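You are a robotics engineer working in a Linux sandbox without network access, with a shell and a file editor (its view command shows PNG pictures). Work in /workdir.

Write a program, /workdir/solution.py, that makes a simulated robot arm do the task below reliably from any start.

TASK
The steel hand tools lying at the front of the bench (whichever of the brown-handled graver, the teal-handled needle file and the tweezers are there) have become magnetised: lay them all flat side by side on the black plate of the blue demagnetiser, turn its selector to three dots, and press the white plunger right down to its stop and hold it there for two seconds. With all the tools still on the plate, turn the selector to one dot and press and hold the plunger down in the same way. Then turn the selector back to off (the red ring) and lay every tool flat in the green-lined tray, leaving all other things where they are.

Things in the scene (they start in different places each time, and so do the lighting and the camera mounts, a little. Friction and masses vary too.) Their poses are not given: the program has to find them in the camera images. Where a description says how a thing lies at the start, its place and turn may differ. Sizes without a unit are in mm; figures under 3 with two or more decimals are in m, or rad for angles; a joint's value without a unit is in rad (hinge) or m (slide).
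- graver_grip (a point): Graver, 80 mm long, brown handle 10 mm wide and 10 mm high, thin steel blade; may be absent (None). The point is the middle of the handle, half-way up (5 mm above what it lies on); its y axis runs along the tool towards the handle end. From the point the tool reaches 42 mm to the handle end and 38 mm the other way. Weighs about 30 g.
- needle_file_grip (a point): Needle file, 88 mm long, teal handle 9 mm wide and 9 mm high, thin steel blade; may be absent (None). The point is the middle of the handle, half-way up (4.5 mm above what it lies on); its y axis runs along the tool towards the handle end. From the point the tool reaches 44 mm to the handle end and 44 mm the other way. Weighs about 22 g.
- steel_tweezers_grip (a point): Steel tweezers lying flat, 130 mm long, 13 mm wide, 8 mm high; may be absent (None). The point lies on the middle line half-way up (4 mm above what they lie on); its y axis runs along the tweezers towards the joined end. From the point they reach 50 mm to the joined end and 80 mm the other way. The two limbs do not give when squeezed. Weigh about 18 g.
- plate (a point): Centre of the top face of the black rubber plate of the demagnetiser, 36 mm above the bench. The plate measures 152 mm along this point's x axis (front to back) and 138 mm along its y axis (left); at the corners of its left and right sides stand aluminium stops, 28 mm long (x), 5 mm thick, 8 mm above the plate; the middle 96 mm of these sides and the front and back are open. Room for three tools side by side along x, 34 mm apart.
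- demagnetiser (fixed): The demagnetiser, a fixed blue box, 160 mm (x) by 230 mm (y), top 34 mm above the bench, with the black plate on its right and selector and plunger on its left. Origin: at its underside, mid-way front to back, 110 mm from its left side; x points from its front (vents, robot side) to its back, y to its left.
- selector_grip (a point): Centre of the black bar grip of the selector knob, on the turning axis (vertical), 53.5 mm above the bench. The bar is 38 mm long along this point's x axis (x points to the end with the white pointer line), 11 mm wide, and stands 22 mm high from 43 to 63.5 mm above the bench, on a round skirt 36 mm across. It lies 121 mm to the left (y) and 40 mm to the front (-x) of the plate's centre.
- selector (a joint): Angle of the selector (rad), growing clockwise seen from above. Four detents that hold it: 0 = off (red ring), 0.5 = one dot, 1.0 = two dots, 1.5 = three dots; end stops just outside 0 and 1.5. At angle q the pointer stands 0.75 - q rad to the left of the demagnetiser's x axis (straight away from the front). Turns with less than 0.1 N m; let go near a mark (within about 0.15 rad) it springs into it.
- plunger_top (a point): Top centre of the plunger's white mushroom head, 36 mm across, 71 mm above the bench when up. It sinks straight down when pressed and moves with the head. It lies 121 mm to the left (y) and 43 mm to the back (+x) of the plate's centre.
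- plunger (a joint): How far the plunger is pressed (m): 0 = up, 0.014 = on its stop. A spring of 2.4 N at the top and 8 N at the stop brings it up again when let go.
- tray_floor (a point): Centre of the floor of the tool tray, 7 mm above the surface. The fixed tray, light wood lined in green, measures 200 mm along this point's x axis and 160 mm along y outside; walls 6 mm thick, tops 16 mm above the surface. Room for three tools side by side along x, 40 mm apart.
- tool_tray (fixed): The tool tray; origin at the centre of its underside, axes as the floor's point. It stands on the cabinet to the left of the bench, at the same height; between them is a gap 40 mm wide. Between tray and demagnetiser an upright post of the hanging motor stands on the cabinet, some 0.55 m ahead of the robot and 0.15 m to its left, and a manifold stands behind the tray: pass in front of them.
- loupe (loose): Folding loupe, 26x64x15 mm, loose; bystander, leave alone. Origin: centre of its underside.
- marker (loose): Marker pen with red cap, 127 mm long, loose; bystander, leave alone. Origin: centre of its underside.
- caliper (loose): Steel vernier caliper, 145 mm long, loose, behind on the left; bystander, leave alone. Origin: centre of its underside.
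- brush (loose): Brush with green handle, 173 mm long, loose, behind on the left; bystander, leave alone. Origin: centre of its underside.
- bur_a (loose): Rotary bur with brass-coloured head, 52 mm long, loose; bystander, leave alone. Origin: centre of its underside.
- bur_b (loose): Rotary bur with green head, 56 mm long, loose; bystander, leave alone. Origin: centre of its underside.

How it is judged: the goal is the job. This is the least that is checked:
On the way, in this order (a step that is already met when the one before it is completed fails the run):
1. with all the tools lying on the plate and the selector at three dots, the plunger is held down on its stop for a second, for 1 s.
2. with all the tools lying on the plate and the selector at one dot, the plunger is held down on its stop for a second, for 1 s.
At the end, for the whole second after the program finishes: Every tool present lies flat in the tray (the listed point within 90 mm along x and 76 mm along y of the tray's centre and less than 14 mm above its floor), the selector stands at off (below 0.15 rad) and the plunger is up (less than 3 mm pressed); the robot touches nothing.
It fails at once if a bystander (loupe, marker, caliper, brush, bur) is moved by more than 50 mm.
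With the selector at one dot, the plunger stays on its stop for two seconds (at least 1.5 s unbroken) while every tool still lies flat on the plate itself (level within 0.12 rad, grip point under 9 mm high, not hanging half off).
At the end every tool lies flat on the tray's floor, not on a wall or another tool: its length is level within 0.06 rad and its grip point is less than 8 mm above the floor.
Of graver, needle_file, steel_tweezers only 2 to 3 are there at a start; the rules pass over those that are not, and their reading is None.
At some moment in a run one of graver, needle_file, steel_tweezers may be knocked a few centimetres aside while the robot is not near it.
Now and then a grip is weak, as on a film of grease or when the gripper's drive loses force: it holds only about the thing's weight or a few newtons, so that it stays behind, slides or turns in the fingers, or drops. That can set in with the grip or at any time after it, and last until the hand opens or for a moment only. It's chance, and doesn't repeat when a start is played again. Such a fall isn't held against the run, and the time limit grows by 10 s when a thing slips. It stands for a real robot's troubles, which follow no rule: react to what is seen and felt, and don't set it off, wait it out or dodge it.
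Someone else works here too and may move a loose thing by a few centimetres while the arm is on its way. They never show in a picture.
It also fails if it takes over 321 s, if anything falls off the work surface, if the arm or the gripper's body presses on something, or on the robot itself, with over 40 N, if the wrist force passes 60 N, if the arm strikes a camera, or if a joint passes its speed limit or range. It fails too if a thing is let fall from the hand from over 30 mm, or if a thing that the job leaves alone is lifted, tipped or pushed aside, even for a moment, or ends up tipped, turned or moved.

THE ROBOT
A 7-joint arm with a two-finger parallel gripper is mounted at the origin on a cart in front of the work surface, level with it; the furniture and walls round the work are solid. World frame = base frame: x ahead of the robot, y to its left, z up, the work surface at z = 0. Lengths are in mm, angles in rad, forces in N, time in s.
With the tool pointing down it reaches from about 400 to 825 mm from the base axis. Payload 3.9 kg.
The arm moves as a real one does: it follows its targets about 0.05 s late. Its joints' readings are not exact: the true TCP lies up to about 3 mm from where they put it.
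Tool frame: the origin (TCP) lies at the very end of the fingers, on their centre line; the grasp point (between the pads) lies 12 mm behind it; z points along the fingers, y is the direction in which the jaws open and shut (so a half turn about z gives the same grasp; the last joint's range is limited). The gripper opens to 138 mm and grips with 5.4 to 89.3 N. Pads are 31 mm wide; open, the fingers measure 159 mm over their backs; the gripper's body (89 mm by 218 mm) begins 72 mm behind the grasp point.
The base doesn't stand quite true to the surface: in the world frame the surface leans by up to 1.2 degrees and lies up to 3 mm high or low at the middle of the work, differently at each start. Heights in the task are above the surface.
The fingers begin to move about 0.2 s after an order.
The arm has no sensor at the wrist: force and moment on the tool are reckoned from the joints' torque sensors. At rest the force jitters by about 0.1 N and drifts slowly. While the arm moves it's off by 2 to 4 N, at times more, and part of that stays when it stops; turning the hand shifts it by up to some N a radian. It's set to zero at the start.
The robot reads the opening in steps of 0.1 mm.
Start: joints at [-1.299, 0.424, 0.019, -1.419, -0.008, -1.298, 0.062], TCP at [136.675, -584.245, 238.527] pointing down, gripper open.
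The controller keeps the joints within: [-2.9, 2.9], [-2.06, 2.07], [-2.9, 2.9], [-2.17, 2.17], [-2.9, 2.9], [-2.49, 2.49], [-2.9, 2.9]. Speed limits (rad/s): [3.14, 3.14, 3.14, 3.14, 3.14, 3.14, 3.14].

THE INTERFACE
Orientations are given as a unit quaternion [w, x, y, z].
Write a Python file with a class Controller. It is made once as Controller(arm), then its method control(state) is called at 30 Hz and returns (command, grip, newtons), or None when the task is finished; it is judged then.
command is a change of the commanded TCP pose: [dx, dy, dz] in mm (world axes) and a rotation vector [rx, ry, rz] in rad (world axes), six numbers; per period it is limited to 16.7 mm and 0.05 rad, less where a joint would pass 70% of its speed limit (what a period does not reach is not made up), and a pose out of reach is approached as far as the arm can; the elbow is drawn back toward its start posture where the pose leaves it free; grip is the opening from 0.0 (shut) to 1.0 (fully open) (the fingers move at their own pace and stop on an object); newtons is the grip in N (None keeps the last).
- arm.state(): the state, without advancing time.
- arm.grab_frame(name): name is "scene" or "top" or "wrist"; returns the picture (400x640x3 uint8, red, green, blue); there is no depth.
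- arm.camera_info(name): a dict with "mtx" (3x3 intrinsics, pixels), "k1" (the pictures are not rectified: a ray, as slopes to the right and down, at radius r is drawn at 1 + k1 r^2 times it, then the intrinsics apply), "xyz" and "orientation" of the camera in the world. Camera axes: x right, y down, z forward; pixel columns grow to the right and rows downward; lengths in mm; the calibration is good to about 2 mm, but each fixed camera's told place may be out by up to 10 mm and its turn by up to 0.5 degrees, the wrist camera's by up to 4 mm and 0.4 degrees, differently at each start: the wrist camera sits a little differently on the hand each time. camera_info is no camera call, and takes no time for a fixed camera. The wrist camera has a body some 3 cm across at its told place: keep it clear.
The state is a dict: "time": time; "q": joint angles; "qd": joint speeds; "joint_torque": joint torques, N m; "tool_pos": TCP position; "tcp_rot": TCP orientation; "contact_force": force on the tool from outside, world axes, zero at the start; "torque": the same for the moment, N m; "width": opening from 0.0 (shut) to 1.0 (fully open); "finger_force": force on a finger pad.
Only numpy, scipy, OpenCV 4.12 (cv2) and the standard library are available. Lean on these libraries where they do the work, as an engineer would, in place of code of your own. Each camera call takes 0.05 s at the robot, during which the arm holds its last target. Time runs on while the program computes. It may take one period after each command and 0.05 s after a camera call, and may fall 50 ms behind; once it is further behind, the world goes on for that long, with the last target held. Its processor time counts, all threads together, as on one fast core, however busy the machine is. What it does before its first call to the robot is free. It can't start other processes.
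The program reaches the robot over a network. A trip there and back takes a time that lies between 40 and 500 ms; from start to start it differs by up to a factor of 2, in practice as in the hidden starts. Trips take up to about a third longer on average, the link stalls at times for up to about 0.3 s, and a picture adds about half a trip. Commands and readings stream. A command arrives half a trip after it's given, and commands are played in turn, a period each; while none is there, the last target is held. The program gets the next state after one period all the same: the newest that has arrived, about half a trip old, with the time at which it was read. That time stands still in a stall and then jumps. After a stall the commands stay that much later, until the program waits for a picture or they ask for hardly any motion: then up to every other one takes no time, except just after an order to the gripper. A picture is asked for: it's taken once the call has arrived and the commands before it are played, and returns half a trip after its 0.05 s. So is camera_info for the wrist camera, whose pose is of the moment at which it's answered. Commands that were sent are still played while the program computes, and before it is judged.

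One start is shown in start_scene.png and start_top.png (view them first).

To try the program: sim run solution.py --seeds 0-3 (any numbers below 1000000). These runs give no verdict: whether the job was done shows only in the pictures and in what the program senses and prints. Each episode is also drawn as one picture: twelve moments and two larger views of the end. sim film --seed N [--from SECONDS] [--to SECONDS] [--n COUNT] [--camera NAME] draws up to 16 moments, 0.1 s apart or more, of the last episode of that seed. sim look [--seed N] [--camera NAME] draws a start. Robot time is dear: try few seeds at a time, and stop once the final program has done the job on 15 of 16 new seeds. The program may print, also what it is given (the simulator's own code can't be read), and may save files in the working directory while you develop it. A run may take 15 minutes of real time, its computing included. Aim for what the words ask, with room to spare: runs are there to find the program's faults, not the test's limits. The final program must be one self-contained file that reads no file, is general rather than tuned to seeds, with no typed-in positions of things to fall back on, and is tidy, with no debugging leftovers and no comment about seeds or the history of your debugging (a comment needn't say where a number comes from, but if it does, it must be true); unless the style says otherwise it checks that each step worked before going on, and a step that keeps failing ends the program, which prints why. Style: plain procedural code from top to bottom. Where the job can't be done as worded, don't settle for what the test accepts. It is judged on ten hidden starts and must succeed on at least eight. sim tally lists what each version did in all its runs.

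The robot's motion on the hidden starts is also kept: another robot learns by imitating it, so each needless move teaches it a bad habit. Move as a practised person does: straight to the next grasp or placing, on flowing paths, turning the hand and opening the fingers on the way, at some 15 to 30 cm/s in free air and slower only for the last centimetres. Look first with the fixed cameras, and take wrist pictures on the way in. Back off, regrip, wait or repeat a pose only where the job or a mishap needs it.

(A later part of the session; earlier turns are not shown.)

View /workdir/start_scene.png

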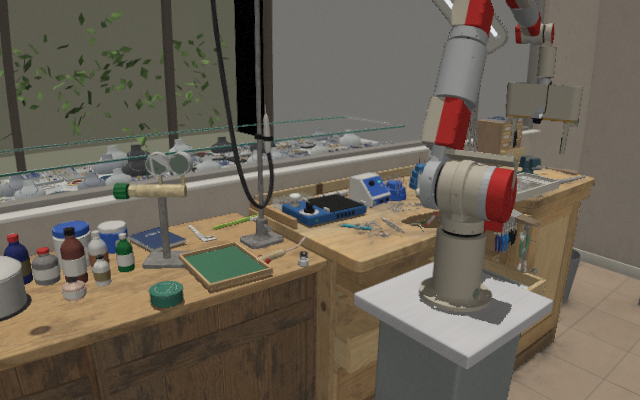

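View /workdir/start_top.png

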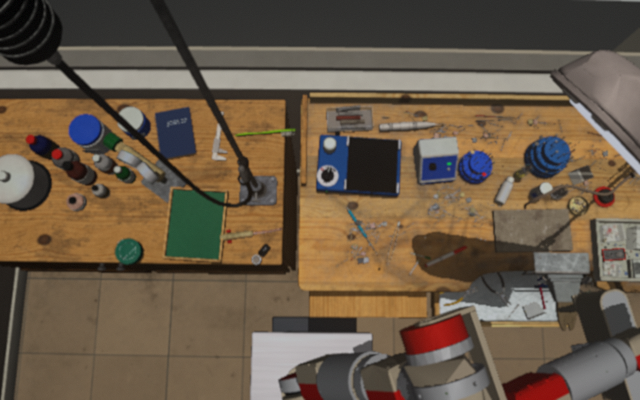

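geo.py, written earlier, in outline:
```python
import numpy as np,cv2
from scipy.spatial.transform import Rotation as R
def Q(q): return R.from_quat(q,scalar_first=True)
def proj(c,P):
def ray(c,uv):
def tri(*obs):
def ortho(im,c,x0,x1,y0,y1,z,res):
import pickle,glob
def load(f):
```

```bash
cd /workdir; cat > solution.py <<'E'
"""Demagnetise the steel hand tools and put them away in the tray.

The file runs from pictures, through motion and handling, to the job itself (do_job, at the end).
Whatever moves the arm is a generator that yields one command per control period.

Units are mm, rad, N and s. The hand always points down, so its pose is (x, y, z, yaw), yaw being
the heading of its camera side. A thing's pose is (x, y, heading). A tool's pose is the middle of
its body (the handle, or the whole of the tweezers), heading towards its tip.
"""
from collections import deque
from itertools import product
from types import SimpleNamespace

import cv2
import numpy as np
from scipy.ndimage import map_coordinates
from scipy.optimize import minimize
from scipy.spatial.distance import cdist
from scipy.spatial.transform import Rotation

# The robot.
RATE = 30
START_TCP = (136.675, -584.245, 238.527)
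FULL_OPENING = 138.0
FINGER_HALF_WIDTH, FINGER_THICKNESS = 15.5, 10.5
TRAVEL_SPEED, APPROACH_SPEED, CREEP_SPEED = 280.0, 150.0, 25.0
TURN_SPEED = 1.3
SMOOTHING = np.hanning(17)[1:-1] / np.hanning(17).sum()
GRIP_FORCE = 20.0
COLLISION_FORCE = 35.0
HOVER, CARRY_HEIGHT, SURVEY_HEIGHT = 50.0, 80.0, 185.0
TRIES = 5

# The things. Heights are above the bench; "tip" and "butt" are the reach from the body's middle.
TOOLS = {
    "graver": dict(half=40.0, width=10.0, tip=88.0, butt=40.0),
    "needle file": dict(half=44.0, width=9.0, tip=99.0, butt=53.0),
    "tweezers": dict(half=65.0, width=13.0, tip=65.0, butt=65.0),
}
TOOL_MID_HEIGHT = 4.5
PLATE_HEIGHT, PLATE_HALF = 36.0, np.array([76.0, 69.0])
CASE_CENTRE, CASE_HALF = np.array([0.0, 38.0]), np.array([80.0, 115.0])
TRAY_HEIGHT, TRAY_HALF = 7.0, np.array([94.0, 74.0])
SELECTOR, SELECTOR_TOP, DIAL_RADIUS = np.array([-40.0, 121.0]), 63.5, 30.0
PLUNGER, PLUNGER_TOP, PLUNGER_STOP = np.array([43.0, 121.0]), 71.0, 57.0
POINTER = {"off": 0.75, "one dot": 0.25, "two dots": -0.25, "three dots": -0.75}

# The lane that takes hand and camera past the motor's post and the cable hanging in front of it.
# Over the cabinet the hand stays in front of cable and manifold, the more so the higher it is.
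LANE = ((402.0, 15.0), (384.0, 110.0), (372.0, 160.0), (368.0, 250.0))
CABINET_Y, CABINET_HIGH_X, CABINET_LOW_X = 60.0, 385.0, 418.0

# Match scores: 1 for a shape that shows perfectly, 0 or less for none.
SEEN, GLIMPSED = 0.30, 0.18


class Failure(Exception):
    """A step that cannot be completed."""


# ---------------------------------------------------------------- plane geometry

def wrap(angle, period=2 * np.pi):
    return (angle + period / 2) % period - period / 2


def turned(points, angle):
    c, s = np.cos(angle), np.sin(angle)
    return np.asarray(points, float) @ np.array([[c, s], [-s, c]])


def to_world(pose, points):
    return turned(points, pose[2]) + pose[:2]


def to_local(pose, points):
    return turned(np.asarray(points) - pose[:2], -pose[2])


def grid(*axes):
    return np.array(list(product(*axes)), float)


def outline(half):
    """Points round a rectangle, leaving out the corners."""
    along = np.linspace(-0.8, 0.8, 12)
    return np.vstack([grid(0.7 * along, (-1, 1)), grid((-1, 1), along)]) * half


def outside(points, half):
    """How far points lie outside a centred rectangle; negative within it."""
    return (np.abs(points) - half).max(-1)


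def body_line(tool, pose):
    return to_world(pose, grid(np.linspace(-tool.half, tool.half, 33), [0]))


# ---------------------------------------------------------------- heights

def bench_height(rig, xy):
    """Height of the bench at xy and its standard error, from the touches made so far.

    Gaussian regression: a slightly leaning plane plus the arm's smoothly varying error.
    """
    touches = np.reshape(rig.touches, (-1, 3))
    points = np.vstack([touches[:, :2], xy[:2]]) - (500.0, 0.0)
    cov = 2.5 ** 2 + 0.012 ** 2 * points @ points.T + np.exp(-(cdist(points, points) / 250) ** 2)
    gain = np.linalg.solve(cov[:-1, :-1] + 0.5 ** 2 * np.eye(len(touches)), cov[:-1, -1])
    return gain @ touches[:, 2], np.sqrt(cov[-1, -1] - gain @ cov[:-1, -1])


def level_at(rig, xy):
    """Height above the bench of whatever a tool at xy lies on."""
    if outside(to_local(rig.plate.pose, xy[:2]) - CASE_CENTRE, CASE_HALF) < 0:
        return PLATE_HEIGHT
    if outside(to_local(rig.tray.pose, xy[:2]), TRAY_HALF + 6) < 0:
        return TRAY_HEIGHT
    return 0.0


# ---------------------------------------------------------------- cameras

def matrix(quaternion):
    return Rotation.from_quat(quaternion, scalar_first=True).as_matrix()


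def told_camera(arm, name):
    info = arm.camera_info(name)
    return dict(mtx=np.array(info["mtx"]), k1=info["k1"], xyz=np.array(info["xyz"]),
                rot=matrix(info["orientation"]))


def wrist_mount(arm):
    """The wrist camera as it is told to sit in the tool frame."""
    camera, state = told_camera(arm, "wrist"), arm.state()
    hand = matrix(state["tcp_rot"])
    return dict(camera, xyz=(camera["xyz"] - state["tool_pos"]) @ hand, rot=hand.T @ camera["rot"])


def project(camera, points):
    rays = (points - camera["xyz"]) @ camera["rot"]
    slopes = rays[..., :2] / np.maximum(rays[..., 2:], 1.0)
    radius2 = np.minimum(slopes[..., :1] ** 2 + slopes[..., 1:] ** 2, 3.0)
    return slopes * (1 + camera["k1"] * radius2) * np.diag(camera["mtx"])[:2] + camera["mtx"][:2, 2]


def calibrate_mount(rig, image):
    """Shift the wrist camera's mount until the edges of the open pads fall where they are seen."""
    half, gap = 13.8, rig.state["width"] * FULL_OPENING / 2
    edges = [(grid(np.linspace(-12, 12, 13), (-gap, gap), [0]), (0, -1, 0)),
             (grid([-half], (-gap, gap), np.linspace(-22, -2, 11)), (-1, -0.5, 0)),
             (grid([half + 1.2], (-gap - 7, -gap - 5, gap + 5, gap + 7), [0]), (1, 0, 0))]
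    points = np.vstack([edge for edge, _ in edges])
    outward = np.vstack([np.tile(way, (len(edge), 1)) for edge, way in edges]) * 0.7
    outward[:, 1] *= np.sign(points[:, 1])
    light = cv2.GaussianBlur(image[..., 0].astype(np.float32), (0, 0), 0.7)

    def mismatch(shift):
        moved = points - shift[..., None, :]
        pixels = project(rig.mount, np.stack([moved - outward, moved + outward]))
        finger, behind = map_coordinates(light, [pixels[..., 1], pixels[..., 0]], order=1)
        return np.arcsinh((finger - behind) / 10).mean(-1)

    shifts = grid(range(-5, 6), range(-5, 6), range(-4, 5, 2))
    start = shifts[mismatch(shifts).argmin()]
    rig.mount["xyz"] = rig.mount["xyz"] + polish(mismatch, start, (0.5, 0.5, 1.0)).x


def wrist_view(rig, image):
    """A wrist picture with its camera in the world and a mask of what the hand does not hide."""
    clear = np.ones(image.shape[:2], np.uint8)
    clear[int(project(rig.mount, np.array([19.0, 0.0, -80.0]))[1]):] = 0
    gap = rig.state["width"] * FULL_OPENING / 2
    for side in (-1, 1):
        finger = np.vstack([grid((-17, 17), (gap - 1.5, gap + 11), [1]),
                            grid((-17, 17), (gap - 1.5, gap + 16), [-80])]) * (1, side, 1)
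        cv2.fillConvexPoly(clear, cv2.convexHull(project(rig.mount, finger).astype(np.int32)), 0)
    hand = matrix(rig.state["tcp_rot"])
    return dict(rig.mount, image=image, clear=clear, rot=hand @ rig.mount["rot"],
                xyz=rig.state["tool_pos"] + hand @ rig.mount["xyz"])


def plan_view(view, centre, reach, z, cell=1.0):
    """Redraw a picture as a map of the level z: rows run along x and columns along y."""
    nx, ny = np.ceil(np.broadcast_to(reach, 2) / cell).astype(int)
    x, y = np.mgrid[-nx:nx + 1, -ny:ny + 1] * cell
    pixels = project(view, np.dstack([x + centre[0], y + centre[1], np.full(x.shape, z)]))
    pixels = pixels.astype(np.float32)
    rgb = cv2.remap(view["image"], pixels, None, cv2.INTER_CUBIC, borderMode=cv2.BORDER_REPLICATE)
    return SimpleNamespace(rgb=rgb.astype(np.float32), cell=cell,
                           corner=np.asarray(centre[:2]) - (nx * cell, ny * cell),
                           seen=cv2.remap(view["clear"], pixels, None, cv2.INTER_NEAREST))


def sample(plan, layer, points):
    return map_coordinates(layer, ((points - plan.corner) / plan.cell).T, order=1)


# ---------------------------------------------------------------- what the things look like
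# A shape is a list of terms (layers, points, weight). A layer is a map of evidence from -1 to 1,
# read at the points; where a term has several layers, the shape's heading chooses among them.
# Colours are judged by ratios, which shadows leave almost unchanged.

def ramp(values, zero, one):
    return np.clip((values - zero) / (one - zero), 0, 1)


def blur(layer, sigma):
    return cv2.GaussianBlur(layer, (0, 0), sigma)


def log_colours(plan):
    return cv2.split(np.log(blur(plan.rgb, 0.7) + 4))


def greyness(plan):
    """How light and colourless each cell is, and how much more so than the ground round it."""
    r, g, b = cv2.split(plan.rgb)
    least = np.minimum(np.minimum(r, g), b)
    grey = np.log((least + 6) / ((r + g + b - least) / 2 + 26))
    ground = cv2.morphologyEx(cv2.medianBlur(grey, 5), cv2.MORPH_OPEN, np.ones((15, 15)))
    return grey, grey - ground


def tweezers_shape(plan):
    """Two thin grey limbs. Bare ground counts against them; swarf lying across them is neutral."""
    grey, excess = greyness(plan)
    bare = ramp(excess, 0.14, 0.05)
    size = grey.shape[::-1]
    layers = []
    for heading in np.arange(12) * np.pi / 12:
        along, across = turned(grid(range(-4, 5), range(-4, 5)), -heading).T
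        streak = np.exp(-(along / 2.5) ** 2 - (across / 0.6) ** 2).reshape(9, 9)
        smooth = cv2.filter2D(grey, -1, streak / streak.sum())
        flanks = [cv2.warpAffine(smooth, np.array([[1, 0, dy], [0, 1, dx]]), size)
                  for dx, dy in turned([(0, 2.7), (0, -2.7)], heading)]
        layers.append(ramp(smooth - np.maximum(*flanks), 0.02, 0.14) - bare)
    along = np.linspace(-47, 59, 28)
    spread = np.interp(along, (-53, -34, -8, 16, 32, 48, 65), (1.5, 4, 5.4, 6, 5.4, 3.8, 1.3))
    limbs = np.vstack([np.c_[along, spread], np.c_[along, -spread], grid((-63, -60, -57, -54), [0])])
    return [(layers, limbs, 1.0), ([bare], grid((-70, -68, 69), [0]), 0.03)]


def tool_shape(plan, tool):
    if tool.name == "tweezers":
        return tweezers_shape(plan)
    r, g, b = log_colours(plan)
    if tool.name == "graver":
        scarlet = cv2.dilate(ramp(r - g, 1.0, 1.2), np.ones((5, 5)))
        colour = ramp(r + b - 2 * g, 0.1, 0.3) * ramp(r - g, 0.3, 0.45) * (1 - scarlet)
    else:
        colour = ramp(g - r, 0.2, 0.5) * ramp(b - g, -0.2, -0.05) * ramp(b - g, 0.45, 0.3)
    steel = ramp(greyness(plan)[1], 0.06, 0.2) * (1 - colour)
    along = np.linspace(3 - tool.half, tool.half - 3, 14)
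    ends = grid((-tool.half - 3, tool.half + 3), (-2, 2))
    blade = grid(np.linspace(tool.half + 4, tool.tip - 12, 10), [0])
    return [([blur(2 * colour + steel - 1, 1.0)], grid(along, (-2, 2)), 0.8),
            ([blur(-colour, 1.0)], np.vstack([grid(along, (-8, 8)), ends]), 0.8),
            ([blur(2 * steel - 1, 0.7)], blade, 0.2)]


def plate_shape(plan):
    """The plate and the dial, as holes in the blue of the demagnetiser's top."""
    r, g, b = log_colours(plan)
    blue = blur(2 * ramp(b - r, 0.15, 0.9) * ramp(b - g, 0.05, 0.3) - 1, 1.0 / plan.cell)
    arc = np.linspace(2.3, 7.1, 28)
    arc = np.c_[np.cos(arc), np.sin(arc)]
    rims = [np.vstack([outline(PLATE_HALF + off), SELECTOR + (DIAL_RADIUS + off) * arc])
            for off in (1.5, -1.5)]
    panel = grid(np.linspace(-65, 65, 8), (80, 86))
    rubber = grid(np.linspace(-60, 60, 5), (-60, -20, 20, 60))
    return [([blue], rims[0], 0.35), ([-blue], rims[1], 0.35),
            ([blue], panel, 0.15), ([-blue], rubber, 0.15)]


def tray_shape(plan):
    r, g, b = log_colours(plan)
    green = blur(2 * ramp(g - r, -0.1, 0.35) * ramp(g - b, 0.05, 0.15) - 1, 1.5 / plan.cell)
    return [([green], np.vstack([outline(TRAY_HALF - off) for off in (3, 12)]), 0.5),
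            ([-green], np.vstack([outline(TRAY_HALF + off) for off in (1, 10)]), 0.5)]


def pointer_shape(plan):
    """The white line on the black bar of the selector."""
    light = log_colours(plan)[1]
    white = 2 * ramp(light - np.percentile(light, 10), 0.7, 2.0) - 1
    line = np.linspace(6, 17, 8)
    bar = np.vstack([grid(line, (-3.5, 3.5)), grid((-12, -8, -4, 0), [0])])
    return [([white], grid(line, [0]), 0.5), ([-white], bar, 0.5)]


# ---------------------------------------------------------------- finding things

def polish(cost, start, steps):
    simplex = start + np.vstack([np.zeros(len(steps)), np.diag(steps)])
    return minimize(cost, start, method="Nelder-Mead",
                    options=dict(initial_simplex=simplex, xatol=0.05, fatol=1e-3, maxfev=100))


def match(plan, shape, headings):
    """The pose at which a shape fits the map best, and its score."""
    shape = [([layer * plan.seen for layer in layers], points, weight / len(points))
             for layers, points, weight in shape]
    votes = [([np.rint(layer * weight * 8000).astype(np.int16) for layer in layers], points)
             for layers, points, weight in shape]
    rim = int(max(np.hypot(*points.T).max() for _, points in votes) / plan.cell) + 1
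    rows, columns = np.array(plan.seen.shape) - 2 * rim

    def facing(layers, heading):
        return layers[round(heading / np.pi * len(layers)) % len(layers)]

    def cost(pose):
        return -sum(weight * sample(plan, facing(layers, pose[2]), to_world(pose, points)).sum()
                    for layers, points, weight in shape)

    peaks = []
    for heading in headings:
        total = np.zeros((rows, columns), np.int16)
        for layers, points in votes:
            layer = facing(layers, heading)
            for i, j in np.rint(turned(points, heading) / plan.cell + rim).astype(int).tolist():
                total += layer[i:i + rows, j:j + columns]
        best = np.unravel_index(total.argmax(), total.shape)
        peaks.append((total[best], *(plan.corner + (np.array(best) + rim) * plan.cell), heading))
    fits = [polish(cost, np.array(peak[1:]), (1.0, 1.0, 0.02)) for peak in sorted(peaks)[-3:]]
    fit = min(fits, key=lambda result: result.fun)
    return fit.x, -fit.fun


def find_fixture(rig, view, fixture, guess, reach, swing, cell=1.0):
    """Locate the plate or the tray near a guessed pose; say whether it was seen."""
    z = bench_height(rig, guess)[0] + fixture.height
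    plan = plan_view(view, guess, np.add(reach, fixture.radius), z, cell)
    pose, score = match(plan, fixture.shape(plan), guess[2] + np.arange(-swing, swing + 0.01, 0.02))
    if score > SEEN:
        fixture.pose = pose
    return score > SEEN


def match_tool(rig, view, tool, centre, reach):
    """The best pose and score for a tool within reach of centre, on any level it may lie on."""
    spots = centre[:2] + grid(*[np.linspace(-1, 1, 5)] * 2) * reach
    headings = np.radians(np.arange(-180, 180, 2 if tool.name == "tweezers" else 4))
    fits = []
    for level in {level_at(rig, spot) for spot in spots}:
        part = np.array([spot for spot in spots if level_at(rig, spot) == level])
        low = np.maximum(part.min(0) - np.divide(reach, 2), spots[0])
        high = np.minimum(part.max(0) + np.divide(reach, 2), spots[-1])
        z = bench_height(rig, centre)[0] + level + TOOL_MID_HEIGHT
        plan = plan_view(view, (low + high) / 2, (high - low) / 2 + max(tool.tip - 10, 72), z)
        pose, score = match(plan, tool_shape(plan, tool), headings)
        fits.append((pose, score if level_at(rig, pose) == level else score - 0.3))
    return max(fits, key=lambda fit: fit[1])


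def find_tool(rig, view, tool, reach=45.0, least=SEEN):
    """Locate a tool near where it was last known; say whether it was seen."""
    pose, score = match_tool(rig, view, tool, tool.pose, reach)
    if score > least:
        tool.pose = pose
    return score > least


def read_selector(rig, view):
    """The mark that the selector points at."""
    centre = to_world(rig.plate.pose, SELECTOR)
    plan = plan_view(view, centre, 22.0, bench_height(rig, centre)[0] + SELECTOR_TOP, 0.5)
    pose, score = match(plan, pointer_shape(plan), rig.plate.pose[2] + np.linspace(-0.9, 0.9, 19))
    if score < SEEN:
        raise Failure("the selector's pointer cannot be seen")
    return min(POINTER, key=lambda mark: abs(rig.plate.pose[2] + POINTER[mark] - pose[2]))


def lies_on(tool, fixture):
    return outside(to_local(fixture.pose, body_line(tool, tool.pose)), fixture.half).max() < 0


# ---------------------------------------------------------------- motion

def step_to(rig, pose):
    change, rig.hand = pose - rig.hand, pose
    yield np.array([*change[:3], 0.0, 0.0, change[3]])


def stay(rig, periods):
    for _ in range(periods):
        yield np.zeros(6)


def glide(rig, legs, give_up=None):
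    """Follow legs of (x, y, z, yaw, speed) in one flowing motion, rounding the corners.

    Comes smoothly to rest and returns False as soon as give_up() is true.
    """
    legs = np.array(legs, float)
    corners = np.vstack([rig.hand, legs[:, :4]])
    steps = np.diff(corners, axis=0)
    spans = np.maximum(np.linalg.norm(steps[:, :3], axis=1) / legs[:, 4],
                       np.abs(steps[:, 3]) / TURN_SPEED)
    times = np.r_[0, np.cumsum(spans + 1e-6)]
    ticks = np.arange(1, np.ceil(times[-1] * RATE) + len(SMOOTHING)) / RATE
    path = deque(np.column_stack([np.interp(ticks, times, axis) for axis in corners.T]))
    window = deque([rig.hand] * len(SMOOTHING), maxlen=len(SMOOTHING))
    free, going = np.array(rig.state["contact_force"]), True
    while path:
        window.append(path.popleft())
        yield from step_to(rig, SMOOTHING @ np.array(window))
        if np.linalg.norm(rig.state["contact_force"] - free) > COLLISION_FORCE:
            raise Failure("the hand ran into something")
        if going and give_up and give_up():
            path, going = deque([window[-1]] * len(SMOOTHING)), False
    return going


def route(rig, goal, height=0.0):
    """Legs to the hand pose goal: up first, then across at no less than height, by way of the lane."""
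    start, legs = rig.hand, []
    clear = level_at(rig, start) + 35.0
    if start[2] < clear:
        near_case = outside(to_local(rig.plate.pose, start[:2]) - CASE_CENTRE, CASE_HALF) < 110
        start = np.array([*start[:2], max(clear, 55.0 if near_case else 0.0), start[3]])
        legs.append((*start, TRAVEL_SPEED))
    lane = [spot for spot in LANE if min(start[1], goal[1]) < spot[1] < max(start[1], goal[1])]
    spots = np.array([start[:2], *(lane if start[1] < goal[1] else lane[::-1]), goal[:2]])
    done = np.cumsum(np.linalg.norm(np.diff(spots, axis=0), axis=1))
    for spot, share in zip(spots[1:-1], done / max(done[-1], 1.0)):
        z = start[2] + share * (goal[2] - start[2])
        legs.append((*spot, max(z, height), 0.0, TRAVEL_SPEED))
    return legs + [(*goal, TRAVEL_SPEED)]


def above(rig, xy, yaw, height=HOVER):
    """The hand pose from which to look at xy and go down to it."""
    x = min(xy[0], CABINET_HIGH_X) if xy[1] > CABINET_Y else xy[0]
    return np.array([x, xy[1], bench_height(rig, xy)[0] + level_at(rig, xy) + height, yaw])


def steady(rig, read, tolerance):
    """Whether a reading has kept within tolerance over the last tenth of a second."""
    return np.ptp([read(state) for state in list(rig.history)[-4:]]) < tolerance


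def lift_force(rig, readings=2):
    return np.median([state["contact_force"][2] for state in list(rig.history)[-readings:]])


def feel_down(rig, lowest, free, force=5.0, lead=3.5):
    """Creep down until something stops the hand, and return that height; None if nothing does.

    free is the force read with nothing touched. The target never gets further than lead below the
    last height read, which bounds the force however late the readings come.
    """
    top, arrived = rig.hand[2], 0
    for _ in range(8 * RATE):
        z = rig.state["tool_pos"][2]
        if lift_force(rig) - free > force and steady(rig, lambda state: state["tool_pos"][2], 0.5):
            return z
        arrived += z < lowest + 1.0
        if arrived > 2:
            break
        target = max(rig.hand[2] - CREEP_SPEED / RATE, min(z, top) - lead, lowest)
        yield from step_to(rig, np.array([*rig.hand[:2], min(target, rig.hand[2]), rig.hand[3]]))
    return None


def ease_to_height(rig, z):
    for height in np.linspace(rig.hand[2], z, 5)[1:]:
        yield from step_to(rig, np.array([*rig.hand[:2], height, rig.hand[3]]))


def opening(rig):
    return rig.state["width"] * FULL_OPENING


def close_fingers(rig, z):
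    """Shut the fingers, settling at height z meanwhile; return the width that they stop at."""
    before, rig.opening = opening(rig), 0.0
    yield from ease_to_height(rig, z)
    for _ in range(2 * RATE):
        yield from stay(rig, 1)
        if opening(rig) < before - 1.5 and steady(rig, lambda state: state["width"], 0.003):
            break
    return opening(rig)


def open_fingers(rig, gap, z):
    """Open the fingers by gap on either side, settling at height z meanwhile."""
    rig.opening = opening(rig) + 2 * gap
    yield from ease_to_height(rig, z)
    yield from stay(rig, 6)


def look(rig):
    """Let the arm come to rest and take a wrist picture."""
    yield from stay(rig, 4)
    image = rig.arm.grab_frame("wrist")
    rig.state = rig.arm.state()
    if np.linalg.norm(rig.state["tool_pos"] - rig.hand[:3]) > 9.0:
        # Motion asked for beyond the arm's reach is lost: carry on from where it really is.
        rig.hand = np.array([*rig.state["tool_pos"], rig.hand[3]])
    return wrist_view(rig, image)


# ---------------------------------------------------------------- handling the tools

def finger_prints(gap):
    """Points under the two fingertips, in the hand's plane frame, with the jaws gap apart."""
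    across = gap / 2 + np.linspace(0, FINGER_THICKNESS, 4)
    return grid(np.linspace(-FINGER_HALF_WIDTH, FINGER_HALF_WIDTH, 9), np.r_[across, -across])


def clearance(rig, tool, points, level):
    """The least distance from points on a level to the other tools and to walls and stops."""
    gaps = [cdist(points, body_line(other, other.pose)).min() - other.width / 2
            for other in rig.tools if other is not tool and level_at(rig, other.pose) == level]
    on_case, in_tray = to_local(rig.plate.pose, points), to_local(rig.tray.pose, points)
    gaps.append(np.abs(outside(in_tray, TRAY_HALF + 3)).min() - 3)
    if level == PLATE_HEIGHT:
        gaps.append(outside(np.abs(on_case) - PLATE_HALF - (-14, 2.5), (14, 2.5)).min())
    else:
        gaps.append(outside(on_case - CASE_CENTRE, CASE_HALF).min())
    return min(gaps)


def rest_offset(tool, fixture, forward):
    """Where along the fixture's x the middle of a tool goes, its tip pointing forward or back."""
    if fixture.name == "plate":
        return 0.45 * (tool.butt - tool.tip) * (1 if forward else -1)
    return max((tool.butt + 9 if forward else max(tool.tip + 4, tool.half + 9)) - fixture.half[0], -30)


def plan_grasp(rig, view, tool, fixture, yaw):
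    """Choose how far ahead of the tool's middle to grip it, and how wide to open.

    The fingers keep clear of known things and of whatever else stands out from the ground, and
    near the middle unless the hand has to stay further to the front when laying the tool down.
    """
    level = level_at(rig, tool.pose)
    plan = plan_view(view, tool.pose, 70.0, bench_height(rig, tool.pose)[0] + level + 2)
    r, g, _ = log_colours(plan)
    odd_colour = np.abs(r - g - np.median((r - g)[plan.seen > 0]))
    clutter = np.maximum(ramp(greyness(plan)[1], 0.15, 0.3), ramp(odd_colour, 0.3, 0.5))
    clutter = cv2.dilate(clutter * plan.seen, np.ones((5, 5))) * (level == 0)
    wanted = 0.0
    if fixture is rig.tray:
        forward = np.cos(tool.pose[2] - yaw) > 0
        wanted = min(0.0, CABINET_LOW_X - fixture.pose[0] - rest_offset(tool, fixture, forward))

    def cost(choice):
        ahead, margin = choice
        prints = to_world((*tool.pose[:2], yaw), finger_prints(tool.width + 2 * margin) + (ahead, 0))
        room = min(clearance(rig, tool, prints, level), margin)
        return 0.12 * abs(ahead - wanted) - room + 8 * sample(plan, clutter, prints).mean()

    ahead, margin = min(grid(range(-24, 25, 4), (2.5, 4.0, 6.0)), key=cost)
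    return ahead, tool.width + 2 * margin


def plan_place(rig, tool, fixture, hold):
    """Where the hand lays the held tool: in its own row, or as near it as other tools allow."""
    x = rest_offset(tool, fixture, hold.forward)
    prints = finger_prints(tool.width + 8) + (hold.ahead, 0)
    needs = np.vstack([prints, body_line(tool, np.zeros(3))])

    def cost(y):
        room = clearance(rig, tool, to_world(fixture.pose, needs + (x, y)), fixture.height)
        return 0.05 * abs(y - tool.row) - min(room, 7.0)

    y = min(np.arange(-54.0, 55.0, 2.0), key=cost)
    heading = fixture.pose[2] + (0.0 if hold.forward else np.pi)
    pose = np.array([*to_world(fixture.pose, (x, y)), heading])
    return to_world(fixture.pose, (x + hold.ahead, y)), pose


def search(rig, tool):
    """Look from higher up for a tool that is not where it should be: there first, then all round."""
    places = [rig.survey_spot, rig.plate.pose[:2] - (45, 0), np.array(LANE[2]), rig.tray.pose[:2]]
    places.sort(key=lambda place: np.linalg.norm(place - tool.pose[:2]))
    first = np.array([max(tool.pose[0] - 45, CABINET_HIGH_X), tool.pose[1]])
    rig.opening = FULL_OPENING
    for place in [first] + places:
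        goal = above(rig, place, 0.0, 130.0)
        if goal[1] > CABINET_Y:
            goal[0] = min(goal[0], LANE[-1][0])
        yield from glide(rig, route(rig, goal))
        view = yield from look(rig)
        pose, score = match_tool(rig, view, tool, goal[:2] + (45, 0), (120.0, 200.0))
        if score > SEEN:
            tool.pose = pose
            return
    raise Failure(f"the {tool.name} cannot be found")


def hover_over(rig, tool):
    """Bring the open hand over a tool and see exactly how it lies; the view, or None if it is gone."""
    for _ in range(TRIES):
        expected = tool.pose
        legs = route(rig, above(rig, tool.pose, wrap(tool.pose[2], np.pi)), CARRY_HEIGHT)
        if rig.hand[2] > level_at(rig, rig.hand) + 20:
            rig.opening = tool.width + 18
        yield from glide(rig, legs)
        view = yield from look(rig)
        if not find_tool(rig, view, tool):
            return None
        if np.linalg.norm(tool.pose[:2] - expected[:2]) < 15:
            return view
    return None


def pick_up(rig, view, tool, fixture):
    """Go down and grip a tool. Returns how it is held, or None if the grip missed."""
    yaw = rig.hand[3] + wrap(tool.pose[2] - rig.hand[3], np.pi)
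    ahead, rig.opening = plan_grasp(rig, view, tool, fixture, yaw)
    xy, level = to_world((*tool.pose[:2], yaw), (ahead, 0)), level_at(rig, tool.pose)
    bench, error = bench_height(rig, xy)
    floor = bench + level
    yield from glide(rig, [(*xy, floor + 25, yaw, APPROACH_SPEED),
                           (*xy, floor + 8 + error, yaw, APPROACH_SPEED / 2)])
    lowest = floor + 1.5 if error < 0.8 else floor - 4 * error - 3
    touch = yield from feel_down(rig, lowest, lift_force(rig, 12))
    if touch is not None and touch < floor + 2.5 * error + 1:
        floor = touch
        rig.touches.append((*xy, touch - level))
    width = yield from close_fingers(rig, lowest if touch is None else touch + 1.2)
    if abs(width - tool.width) > 4:
        print(f"missed the {tool.name}: the fingers stopped at {width:.1f} mm")
        yield from open_fingers(rig, 4.0, rig.hand[2])
        return None
    return SimpleNamespace(ahead=ahead, forward=np.cos(tool.pose[2] - yaw) > 0, width=width,
                           depth=rig.state["tool_pos"][2] - floor)


def lay_down(rig, tool, fixture, hold):
    """Carry the held tool to the fixture and lay it there; False if it is lost on the way."""
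    def lost():
        if opening(rig) > hold.width / 2:
            tool.pose = np.array([*rig.history[-4]["tool_pos"][:2], rig.hand[3]])
        return opening(rig) <= hold.width / 2

    xy, _ = plan_place(rig, tool, fixture, hold)
    legs = route(rig, above(rig, xy, fixture.pose[2]), CARRY_HEIGHT)
    if not (yield from glide(rig, legs, lost)):
        return False
    view = yield from look(rig)
    if not fixture.seen_close:
        fixture.seen_close = find_fixture(rig, view, fixture, fixture.pose, 20.0, 0.04)
    for other in rig.tools:
        if other is not tool and lies_on(other, fixture):
            find_tool(rig, view, other)
    xy, pose = plan_place(rig, tool, fixture, hold)
    bench, error = bench_height(rig, xy)
    rest, yaw = bench + fixture.height + hold.depth, fixture.pose[2]
    legs = [(*xy, rest + 22, yaw, APPROACH_SPEED), (*xy, rest + 3 + 2 * error, yaw, APPROACH_SPEED / 2)]
    if lost() or not (yield from glide(rig, legs, lost)):
        return False
    touch = yield from feel_down(rig, rest - 4 * error - 8, lift_force(rig, 12))
    if touch is None:
        raise Failure(f"the {fixture.name} was not felt under the {tool.name}")
    if lost():
        return False
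    if abs(touch - rest) < 2.5 * error + 1:
        rig.touches.append((*xy, bench + touch - rest))
    yield from open_fingers(rig, 5.0, touch + 0.3)
    tool.pose = pose
    return True


def move_tool(rig, tool, fixture):
    """Bring one tool from wherever it lies to its row on the plate or in the tray."""
    for _ in range(TRIES):
        view = yield from hover_over(rig, tool)
        if view is None:
            print(f"the {tool.name} is not where it was")
            yield from search(rig, tool)
            continue
        hold = yield from pick_up(rig, view, tool, fixture)
        if hold is None:
            continue
        if (yield from lay_down(rig, tool, fixture, hold)):
            return
        print(f"the {tool.name} slipped from the fingers")
        yield from search(rig, tool)
    raise Failure(f"the {tool.name} could not be brought to the {fixture.name}")


def inspect(rig, fixture):
    """Rise to where the whole fixture shows; return the view and the tools that are not on it."""
    if fixture is rig.plate:
        goal = above(rig, to_world(fixture.pose, SELECTOR), fixture.pose[2], 62.0)
        clear = bench_height(rig, goal)[0] + SELECTOR_TOP + 16
    else:
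        goal = above(rig, rig.hand, fixture.pose[2], 70.0)
        clear = rig.hand[2] + 25
    rise = (*rig.hand[:2], max(clear, rig.hand[2]), rig.hand[3], APPROACH_SPEED)
    yield from glide(rig, [rise, (*goal, TRAVEL_SPEED)])
    view = yield from look(rig)
    return view, [tool for tool in rig.tools
                  if not (find_tool(rig, view, tool) and lies_on(tool, fixture))]


def confirm_all_on(rig, fixture):
    """See that every tool lies on the fixture, putting back any that does not.

    Returns the last view and whether all was in order from the first.
    """
    for attempt in range(TRIES):
        view, strays = yield from inspect(rig, fixture)
        if not strays:
            return view, attempt == 0
        for tool in strays:
            print(f"the {tool.name} does not lie properly on the {fixture.name}")
            yield from move_tool(rig, tool, fixture)
    raise Failure(f"the tools do not stay on the {fixture.name}")


def lay_all_on(rig, fixture, tools):
    """Lay the tools side by side from right to left, which keeps those laid in the camera's sight."""
    for index, tool in enumerate(tools):
        tool.row = (index - (len(tools) - 1) / 2) * 38.0
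        yield from move_tool(rig, tool, fixture)


# ---------------------------------------------------------------- working the demagnetiser

def turn_selector(rig, mark, wanted):
    """Grip the selector's bar, which points at mark, turn it and let go."""
    xy, heading = to_world(rig.plate.pose, SELECTOR), rig.plate.pose[2]
    top = bench_height(rig, xy)[0] + SELECTOR_TOP
    rig.opening = 32.0
    yield from glide(rig, [(*xy, top + 10, heading + POINTER[mark], APPROACH_SPEED),
                           (*xy, top - 13, heading + POINTER[mark], APPROACH_SPEED / 2)])
    width = yield from close_fingers(rig, rig.hand[2])
    if abs(width - 11.0) < 4:
        yield from glide(rig, [(*rig.hand[:3], heading + POINTER[wanted], APPROACH_SPEED)])
    yield from open_fingers(rig, 10.0, rig.hand[2])


def set_selector(rig, mark, wanted):
    """Turn the selector from mark until it is seen at wanted, with all the tools on the plate.

    Returns whether the tools had stayed there.
    """
    stayed = True
    for _ in range(TRIES):
        if mark == wanted:
            return stayed
        yield from turn_selector(rig, mark, wanted)
        view, in_order = yield from confirm_all_on(rig, rig.plate)
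        mark, stayed = read_selector(rig, view), stayed and in_order
    raise Failure(f"the selector does not go to {wanted}")


def press_plunger(rig):
    """Press the plunger on to its stop with the shut fingers, hold it two seconds and let it up."""
    xy, yaw = to_world(rig.plate.pose, PLUNGER), rig.hand[3]
    bench = bench_height(rig, xy)[0]
    over = (*xy, bench + PLUNGER_TOP + 16, yaw, APPROACH_SPEED)
    rig.opening = 0.0
    for _ in range(TRIES):
        free = lift_force(rig, 4)
        yield from glide(rig, [over, (*xy, bench + PLUNGER_STOP + 4, yaw, APPROACH_SPEED / 2)])
        stop = yield from feel_down(rig, bench + PLUNGER_STOP - 12, free, force=11.0, lead=4.0)
        held = stop is not None and abs(stop - bench - PLUNGER_STOP) < 6
        until = rig.state["time"] + 2.0
        while held and rig.state["time"] < until:
            yield from stay(rig, 1)
            held = rig.state["tool_pos"][2] < stop + 0.7
        if held:
            return
        print("the plunger was not held on its stop")
        yield from glide(rig, [over])
        yield from stay(rig, RATE // 2)
    raise Failure("the plunger cannot be held on its stop")


def demagnetise(rig):
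    """Run the strong and the weak pass and switch off; all again if a tool left the plate."""
    view, _ = yield from confirm_all_on(rig, rig.plate)
    find_fixture(rig, view, rig.plate, rig.plate.pose, 8.0, 0.02)
    mark = read_selector(rig, view)
    for _ in range(2):
        yield from set_selector(rig, mark, "three dots")
        yield from press_plunger(rig)
        mark = "one dot"
        if not (yield from set_selector(rig, "three dots", mark)):
            continue
        yield from press_plunger(rig)
        mark = "off"
        if (yield from set_selector(rig, "one dot", mark)):
            return
    raise Failure("the tools did not stay on the plate through both passes")


# ---------------------------------------------------------------- the job

def survey(rig):
    """Find plate and tray from above, then the tools with the wrist camera on the way in."""
    top = dict(told_camera(rig.arm, "top"), image=rig.arm.grab_frame("top"))
    top["clear"] = np.ones(top["image"].shape[:2], np.uint8)
    within_reach = np.array([560.0, 0.0, 0.0]), (220.0, 500.0)
    for fixture in (rig.plate, rig.tray):
        if not find_fixture(rig, top, fixture, *within_reach, swing=0.4, cell=3.0):
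            raise Failure(f"the {fixture.name} cannot be seen")

    rough = rig.plate.pose
    rig.survey_spot = np.array([max(rough[0] - 200, 400.0), rough[1] + 25])
    yield from glide(rig, [(*rig.survey_spot, SURVEY_HEIGHT, 0.0, TRAVEL_SPEED)])
    image = (yield from look(rig))["image"]
    calibrate_mount(rig, image)
    view = wrist_view(rig, image)
    find_fixture(rig, view, rig.plate, rough, 30.0, 0.04)
    rig.tray.pose[:2] += (rig.plate.pose - rough)[:2]

    for name, sizes in TOOLS.items():
        tool = SimpleNamespace(name=name, **sizes)
        tool.pose, tool.score = match_tool(rig, view, tool, rig.survey_spot + (30, 0), (95.0, 210.0))
        rig.tools.append(tool)
    faintest = min(rig.tools, key=lambda tool: tool.score)
    if faintest.score < GLIMPSED:
        rig.tools.remove(faintest)
    rig.tools.sort(key=lambda tool: tool.pose[1])


def do_job(rig):
    try:
        yield from survey(rig)
        yield from lay_all_on(rig, rig.plate, rig.tools)
        yield from demagnetise(rig)
        yield from lay_all_on(rig, rig.tray, rig.tools[::-1])
        yield from confirm_all_on(rig, rig.tray)
        print("done:", ", ".join(tool.name for tool in rig.tools))
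    except Failure as reason:
        print("stopped:", reason)


def new_rig(arm):
    """All that the program knows of the robot and the scene."""
    mount, state = wrist_mount(arm), arm.state()
    axis = matrix(state["tcp_rot"])[:, 0]
    plate = SimpleNamespace(name="plate", shape=plate_shape, radius=162.0, half=PLATE_HALF,
                            height=PLATE_HEIGHT, pose=None, seen_close=False)
    tray = SimpleNamespace(name="tray", shape=tray_shape, radius=126.0, half=TRAY_HALF,
                           height=TRAY_HEIGHT, pose=None, seen_close=False)
    return SimpleNamespace(arm=arm, mount=mount, state=state, history=deque([state], maxlen=RATE),
                           hand=np.array([*START_TCP, np.arctan2(axis[1], axis[0])]),
                           opening=FULL_OPENING, plate=plate, tray=tray, tools=[], touches=[],
                           survey_spot=None)


class Controller:
    def __init__(self, arm):
        cv2.setNumThreads(1)
        self.rig = new_rig(arm)
        self.job = do_job(self.rig)

    def control(self, state):
        rig = self.rig
        rig.state = state
        if state["time"] > rig.history[-1]["time"]:
            rig.history.append(state)
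        command = next(self.job, None)
        return None if command is None else (command, rig.opening / FULL_OPENING, GRIP_FORCE)
E
cat > t1.py <<'E'
import pickle,time,numpy as np,cv2,solution as S
from geo import IDS
from types import SimpleNamespace as N
cv2.setNumThreads(1)
def cases():
 for s,f in [(0,'p1_256510'),(1,'p1_273337')]+[(s,'p2_'+f) for s,f in IDS.items()]:
  P,L=pickle.load(open(f'd/{f}.pkl','rb')); info={p[0]:p[2] for p in P}
  arm=N(camera_info=info.get,state=lambda:P[0][3]); rig=S.new_rig(arm)
  top=dict(S.told_camera(arm,'top'),image=P[0][1],clear=np.ones((400,640),np.uint8))
  t=time.time()
  for fx in (rig.plate,rig.tray): S.find_fixture(rig,top,fx,np.array([560.,0,0]),(220.,500.),.4,3.)
  k=3 if s<2 else 1; rig.state=P[k][3]; S.calibrate_mount(rig,P[k][1]); v=S.wrist_view(rig,P[k][1])
  S.find_fixture(rig,v,rig.plate,rig.plate.pose,30.,.04)
  if s>1:
    rig.touches.append((590,-160,L[-1][0]['tool_pos'][2]-36)); rig.state=P[2][3]; v2=S.wrist_view(rig,P[2][1]); S.find_fixture(rig,v2,rig.plate,rig.plate.pose,20.,.04)
  yield s,rig,v,time.time()-t
if __name__=='__main__':
 m=S.match
 def mm(plan,shape,h):
  r=m(plan,shape,h)
  if len(h)<80: print('   ',r[0],round(r[1],2),end='')
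  return r
 S.match=mm; I=[]
 for s,rig,v,t in cases():
  try: print(S.read_selector(rig,v))
  except S.Failure as e: print(e)
  print(s,'mount',rig.mount['xyz']-[75.86,22.3,-179.75],round(t,2),end=' ')
  im=v['image'].copy(); im[v['clear']==0,2]+=60
  for n,z in S.TOOLS.items():
    t=time.time(); tool=N(name=n,**z); p,sc=S.match_tool(rig,v,tool,np.array([435,-140.]),(95.,210.)); print(n,p,round(sc,2),'t%.2f'%(time.time()-t),end=' | ')
    px=S.project(v,np.c_[S.to_world(p,[(-z['half'],10),(z['half'],10),(z['tip']+8,0),(z['half'],-10),(-z['half'],-10)]),np.full(5,3)]).astype(np.int32)
    cv2.polylines(im,[px],True,(0,255,0) if sc>.3 else (255,0,0))
  print(); I.append(im[...,::-1])
 cv2.imwrite('a.png',np.vstack([np.hstack(I[i:i+3]) for i in (0,3,6,9)]))
E
python3 t1.py
```

View /workdir/a.png

```text
    [ 605.73 -171.55   -0.02] 0.52    [446.22 342.06  -0.1 ] 0.81    [ 598.61 -166.43   -0.  ] 0.59    [557.42 -46.37   0.7 ] 0.83off
0 mount [1.31 0.04 4.24] 0.42 graver [ 346.24 -309.36    1.48] 0.1 t0.31 | needle file [476.52 -92.08  -1.69] 0.91 t0.28 | tweezers [ 410.93 -171.57   -3.15] 0.72 t0.43 | 
    [ 597.43 -147.34    0.08] 0.52    [409.35 345.08  -0.02] 0.76    [ 602.08 -161.99    0.08] 0.56    [553.2  -44.77   0.82] 0.97off
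1 mount [1.09 3.92 3.3 ] 0.32 graver [459.66 -86.02  -1.76] 0.47 t0.31 | needle file [368.81  72.4    1.67] 0.0 t0.24 | tweezers [ 402.67 -213.28    2.75] 0.84 t0.46 | 
    [ 608.34 -165.24    0.07] 0.52    [441.59 331.99  -0.09] 0.8    [ 597.29 -167.45    0.07] 0.47    [ 596.19 -165.7     0.05] 0.49    [548.83 -51.92   0.51] 0.55one dot
2 mount [2.11 0.51 1.88] 0.4 graver [339.    53.     1.82] 0.0 t0.18 | needle file [ 478.22 -113.23    2.08] 0.93 t0.20 | tweezers [ 396.64 -156.3     1.58] 0.81 t0.35 | 
    [ 603.26 -170.64    0.04] 0.52    [410.59 327.64  -0.1 ] 0.81    [ 599.24 -161.36    0.04] 0.46    [ 598.36 -160.79    0.03] 0.52    [552.05 -39.5   -0.31] 0.82two dots
3 mount [-1.09  1.19  4.54] 0.31 graver [423.73 -65.    -2.82] 0.55 t0.21 | needle file [ 340.38 -293.69    1.14] 0.11 t0.21 | tweezers [ 380.52 -162.02    2.08] 0.69 t0.37 | 
    [ 587.32 -165.22   -0.02] 0.53    [432.24 337.57   0.02] 0.8    [ 594.14 -166.94   -0.02] 0.46    [ 592.73 -168.4    -0.04] 0.46    [556.84 -45.75   0.73] 1.0off
4 mount [-1.75  1.04 -0.54] 0.25 graver [ 431.6  -151.04    1.55] 0.4 t0.23 | needle file [410.98 -77.56   0.67] 0.81 t0.22 | tweezers [ 343.55 -235.31   -2.49] 0.69 t0.39 | 
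    [ 609.78 -172.76    0.07] 0.5    [427.07 333.98  -0.13] 0.76    [ 609.09 -174.62    0.05] 0.38    [ 607.5  -177.08    0.03] 0.5    [562.38 -53.86  -0.3 ] 0.88two dots
5 mount [-3.86  0.09  0.96] 0.32 graver [ 437.26 -180.99   -0.31] 0.56 t0.24 | needle file [ 341.59 -296.84   -1.42] 0.07 t0.27 | tweezers [ 395.04 -222.68   -0.14] 0.91 t0.46 | 
    [ 606.31 -180.05    0.04] 0.52    [448.9  323.58  -0.09] 0.77    [ 603.53 -176.1     0.04] 0.42    [ 602.43 -174.85    0.02] 0.51    [559.1  -56.64   0.78] 0.99off
6 mount [-0.53 -0.08  5.71] 0.3 graver [432.97 -55.63   2.19] 0.61 t0.26 | needle file [ 420.23 -116.53   -0.34] 0.76 t0.22 | tweezers [ 407.   -180.57   -3.07] 0.83 t0.39 | 
    [ 602.62 -158.29    0.03] 0.53    [436.18 340.95  -0.02] 0.8    [ 595.36 -160.92    0.02] 0.45    [ 594.65 -161.34    0.  ] 0.51    [552.01 -40.35   0.23] 0.91one dot
7 mount [-0.41  2.09  3.47] 0.31 graver [441.18 -81.54   1.32] 0.59 t0.23 | needle file [ 370.19 -275.35    2.36] 0.61 t0.18 | tweezers [ 394.29 -169.27    2.56] 0.62 t0.39 | 
    [ 598.26 -163.63    0.06] 0.54    [445.13 328.34  -0.03] 0.77    [ 595.14 -161.25    0.05] 0.46    [ 594.75 -158.62    0.03] 0.5    [548.05 -42.44   0.28] 0.73one dot
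8 mount [0.03 2.44 3.25] 0.33 graver [436.23 -30.17  -0.4 ] 0.68 t0.21 | needle file [ 432.06 -217.64    2.64] 0.91 t0.19 | tweezers [ 425.75 -214.24   -0.5 ] 0.36 t0.32 | 
    [ 616.34 -162.47    0.02] 0.53    [447.04 331.47  -0.09] 0.79    [ 603.22 -166.95    0.02] 0.35    [ 601.85 -165.45    0.01] 0.52    [561.71 -45.71   0.27] 0.57one dot
9 mount [-0.82 -0.58  3.48] 0.27 graver [ 325.42 -295.37   -1.6 ] 0.2 t0.19 | needle file [ 478.48 -262.96    1.58] 0.82 t0.19 | tweezers [ 478.1  -258.12   -1.56] 0.15 t0.35 | 
    [ 597.9  -169.86   -0.05] 0.49    [450.28 338.48  -0.11] 0.72    [ 598.59 -172.06   -0.05] 0.41    [ 597.41 -174.13   -0.07] 0.55    [564.63 -49.18   0.21] 0.95one dot
10 mount [1.65 3.65 1.05] 0.31 graver [ 410.36 -106.97    2.04] 0.52 t0.23 | needle file [ 376.82 -276.96    2.04] 0.74 t0.18 | tweezers [ 479.06 -171.16    1.5 ] 0.78 t0.37 | 
    [ 596.05 -171.23    0.07] 0.53    [401.45 318.81  -0.1 ] 0.69    [ 605.23 -172.88    0.06] 0.46    [ 605.01 -170.9     0.03] 0.54    [556.77 -54.02   0.29] 0.87one dot
11 mount [ 2.35 -0.24  0.8 ] 0.3 graver [ 394.77 -215.48   -0.67] 0.85 t0.19 | needle file [418.9  -53.74  -1.25] 0.92 t0.20 | tweezers [420.12 -57.13   1.9 ] 0.31 t0.37 |
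```

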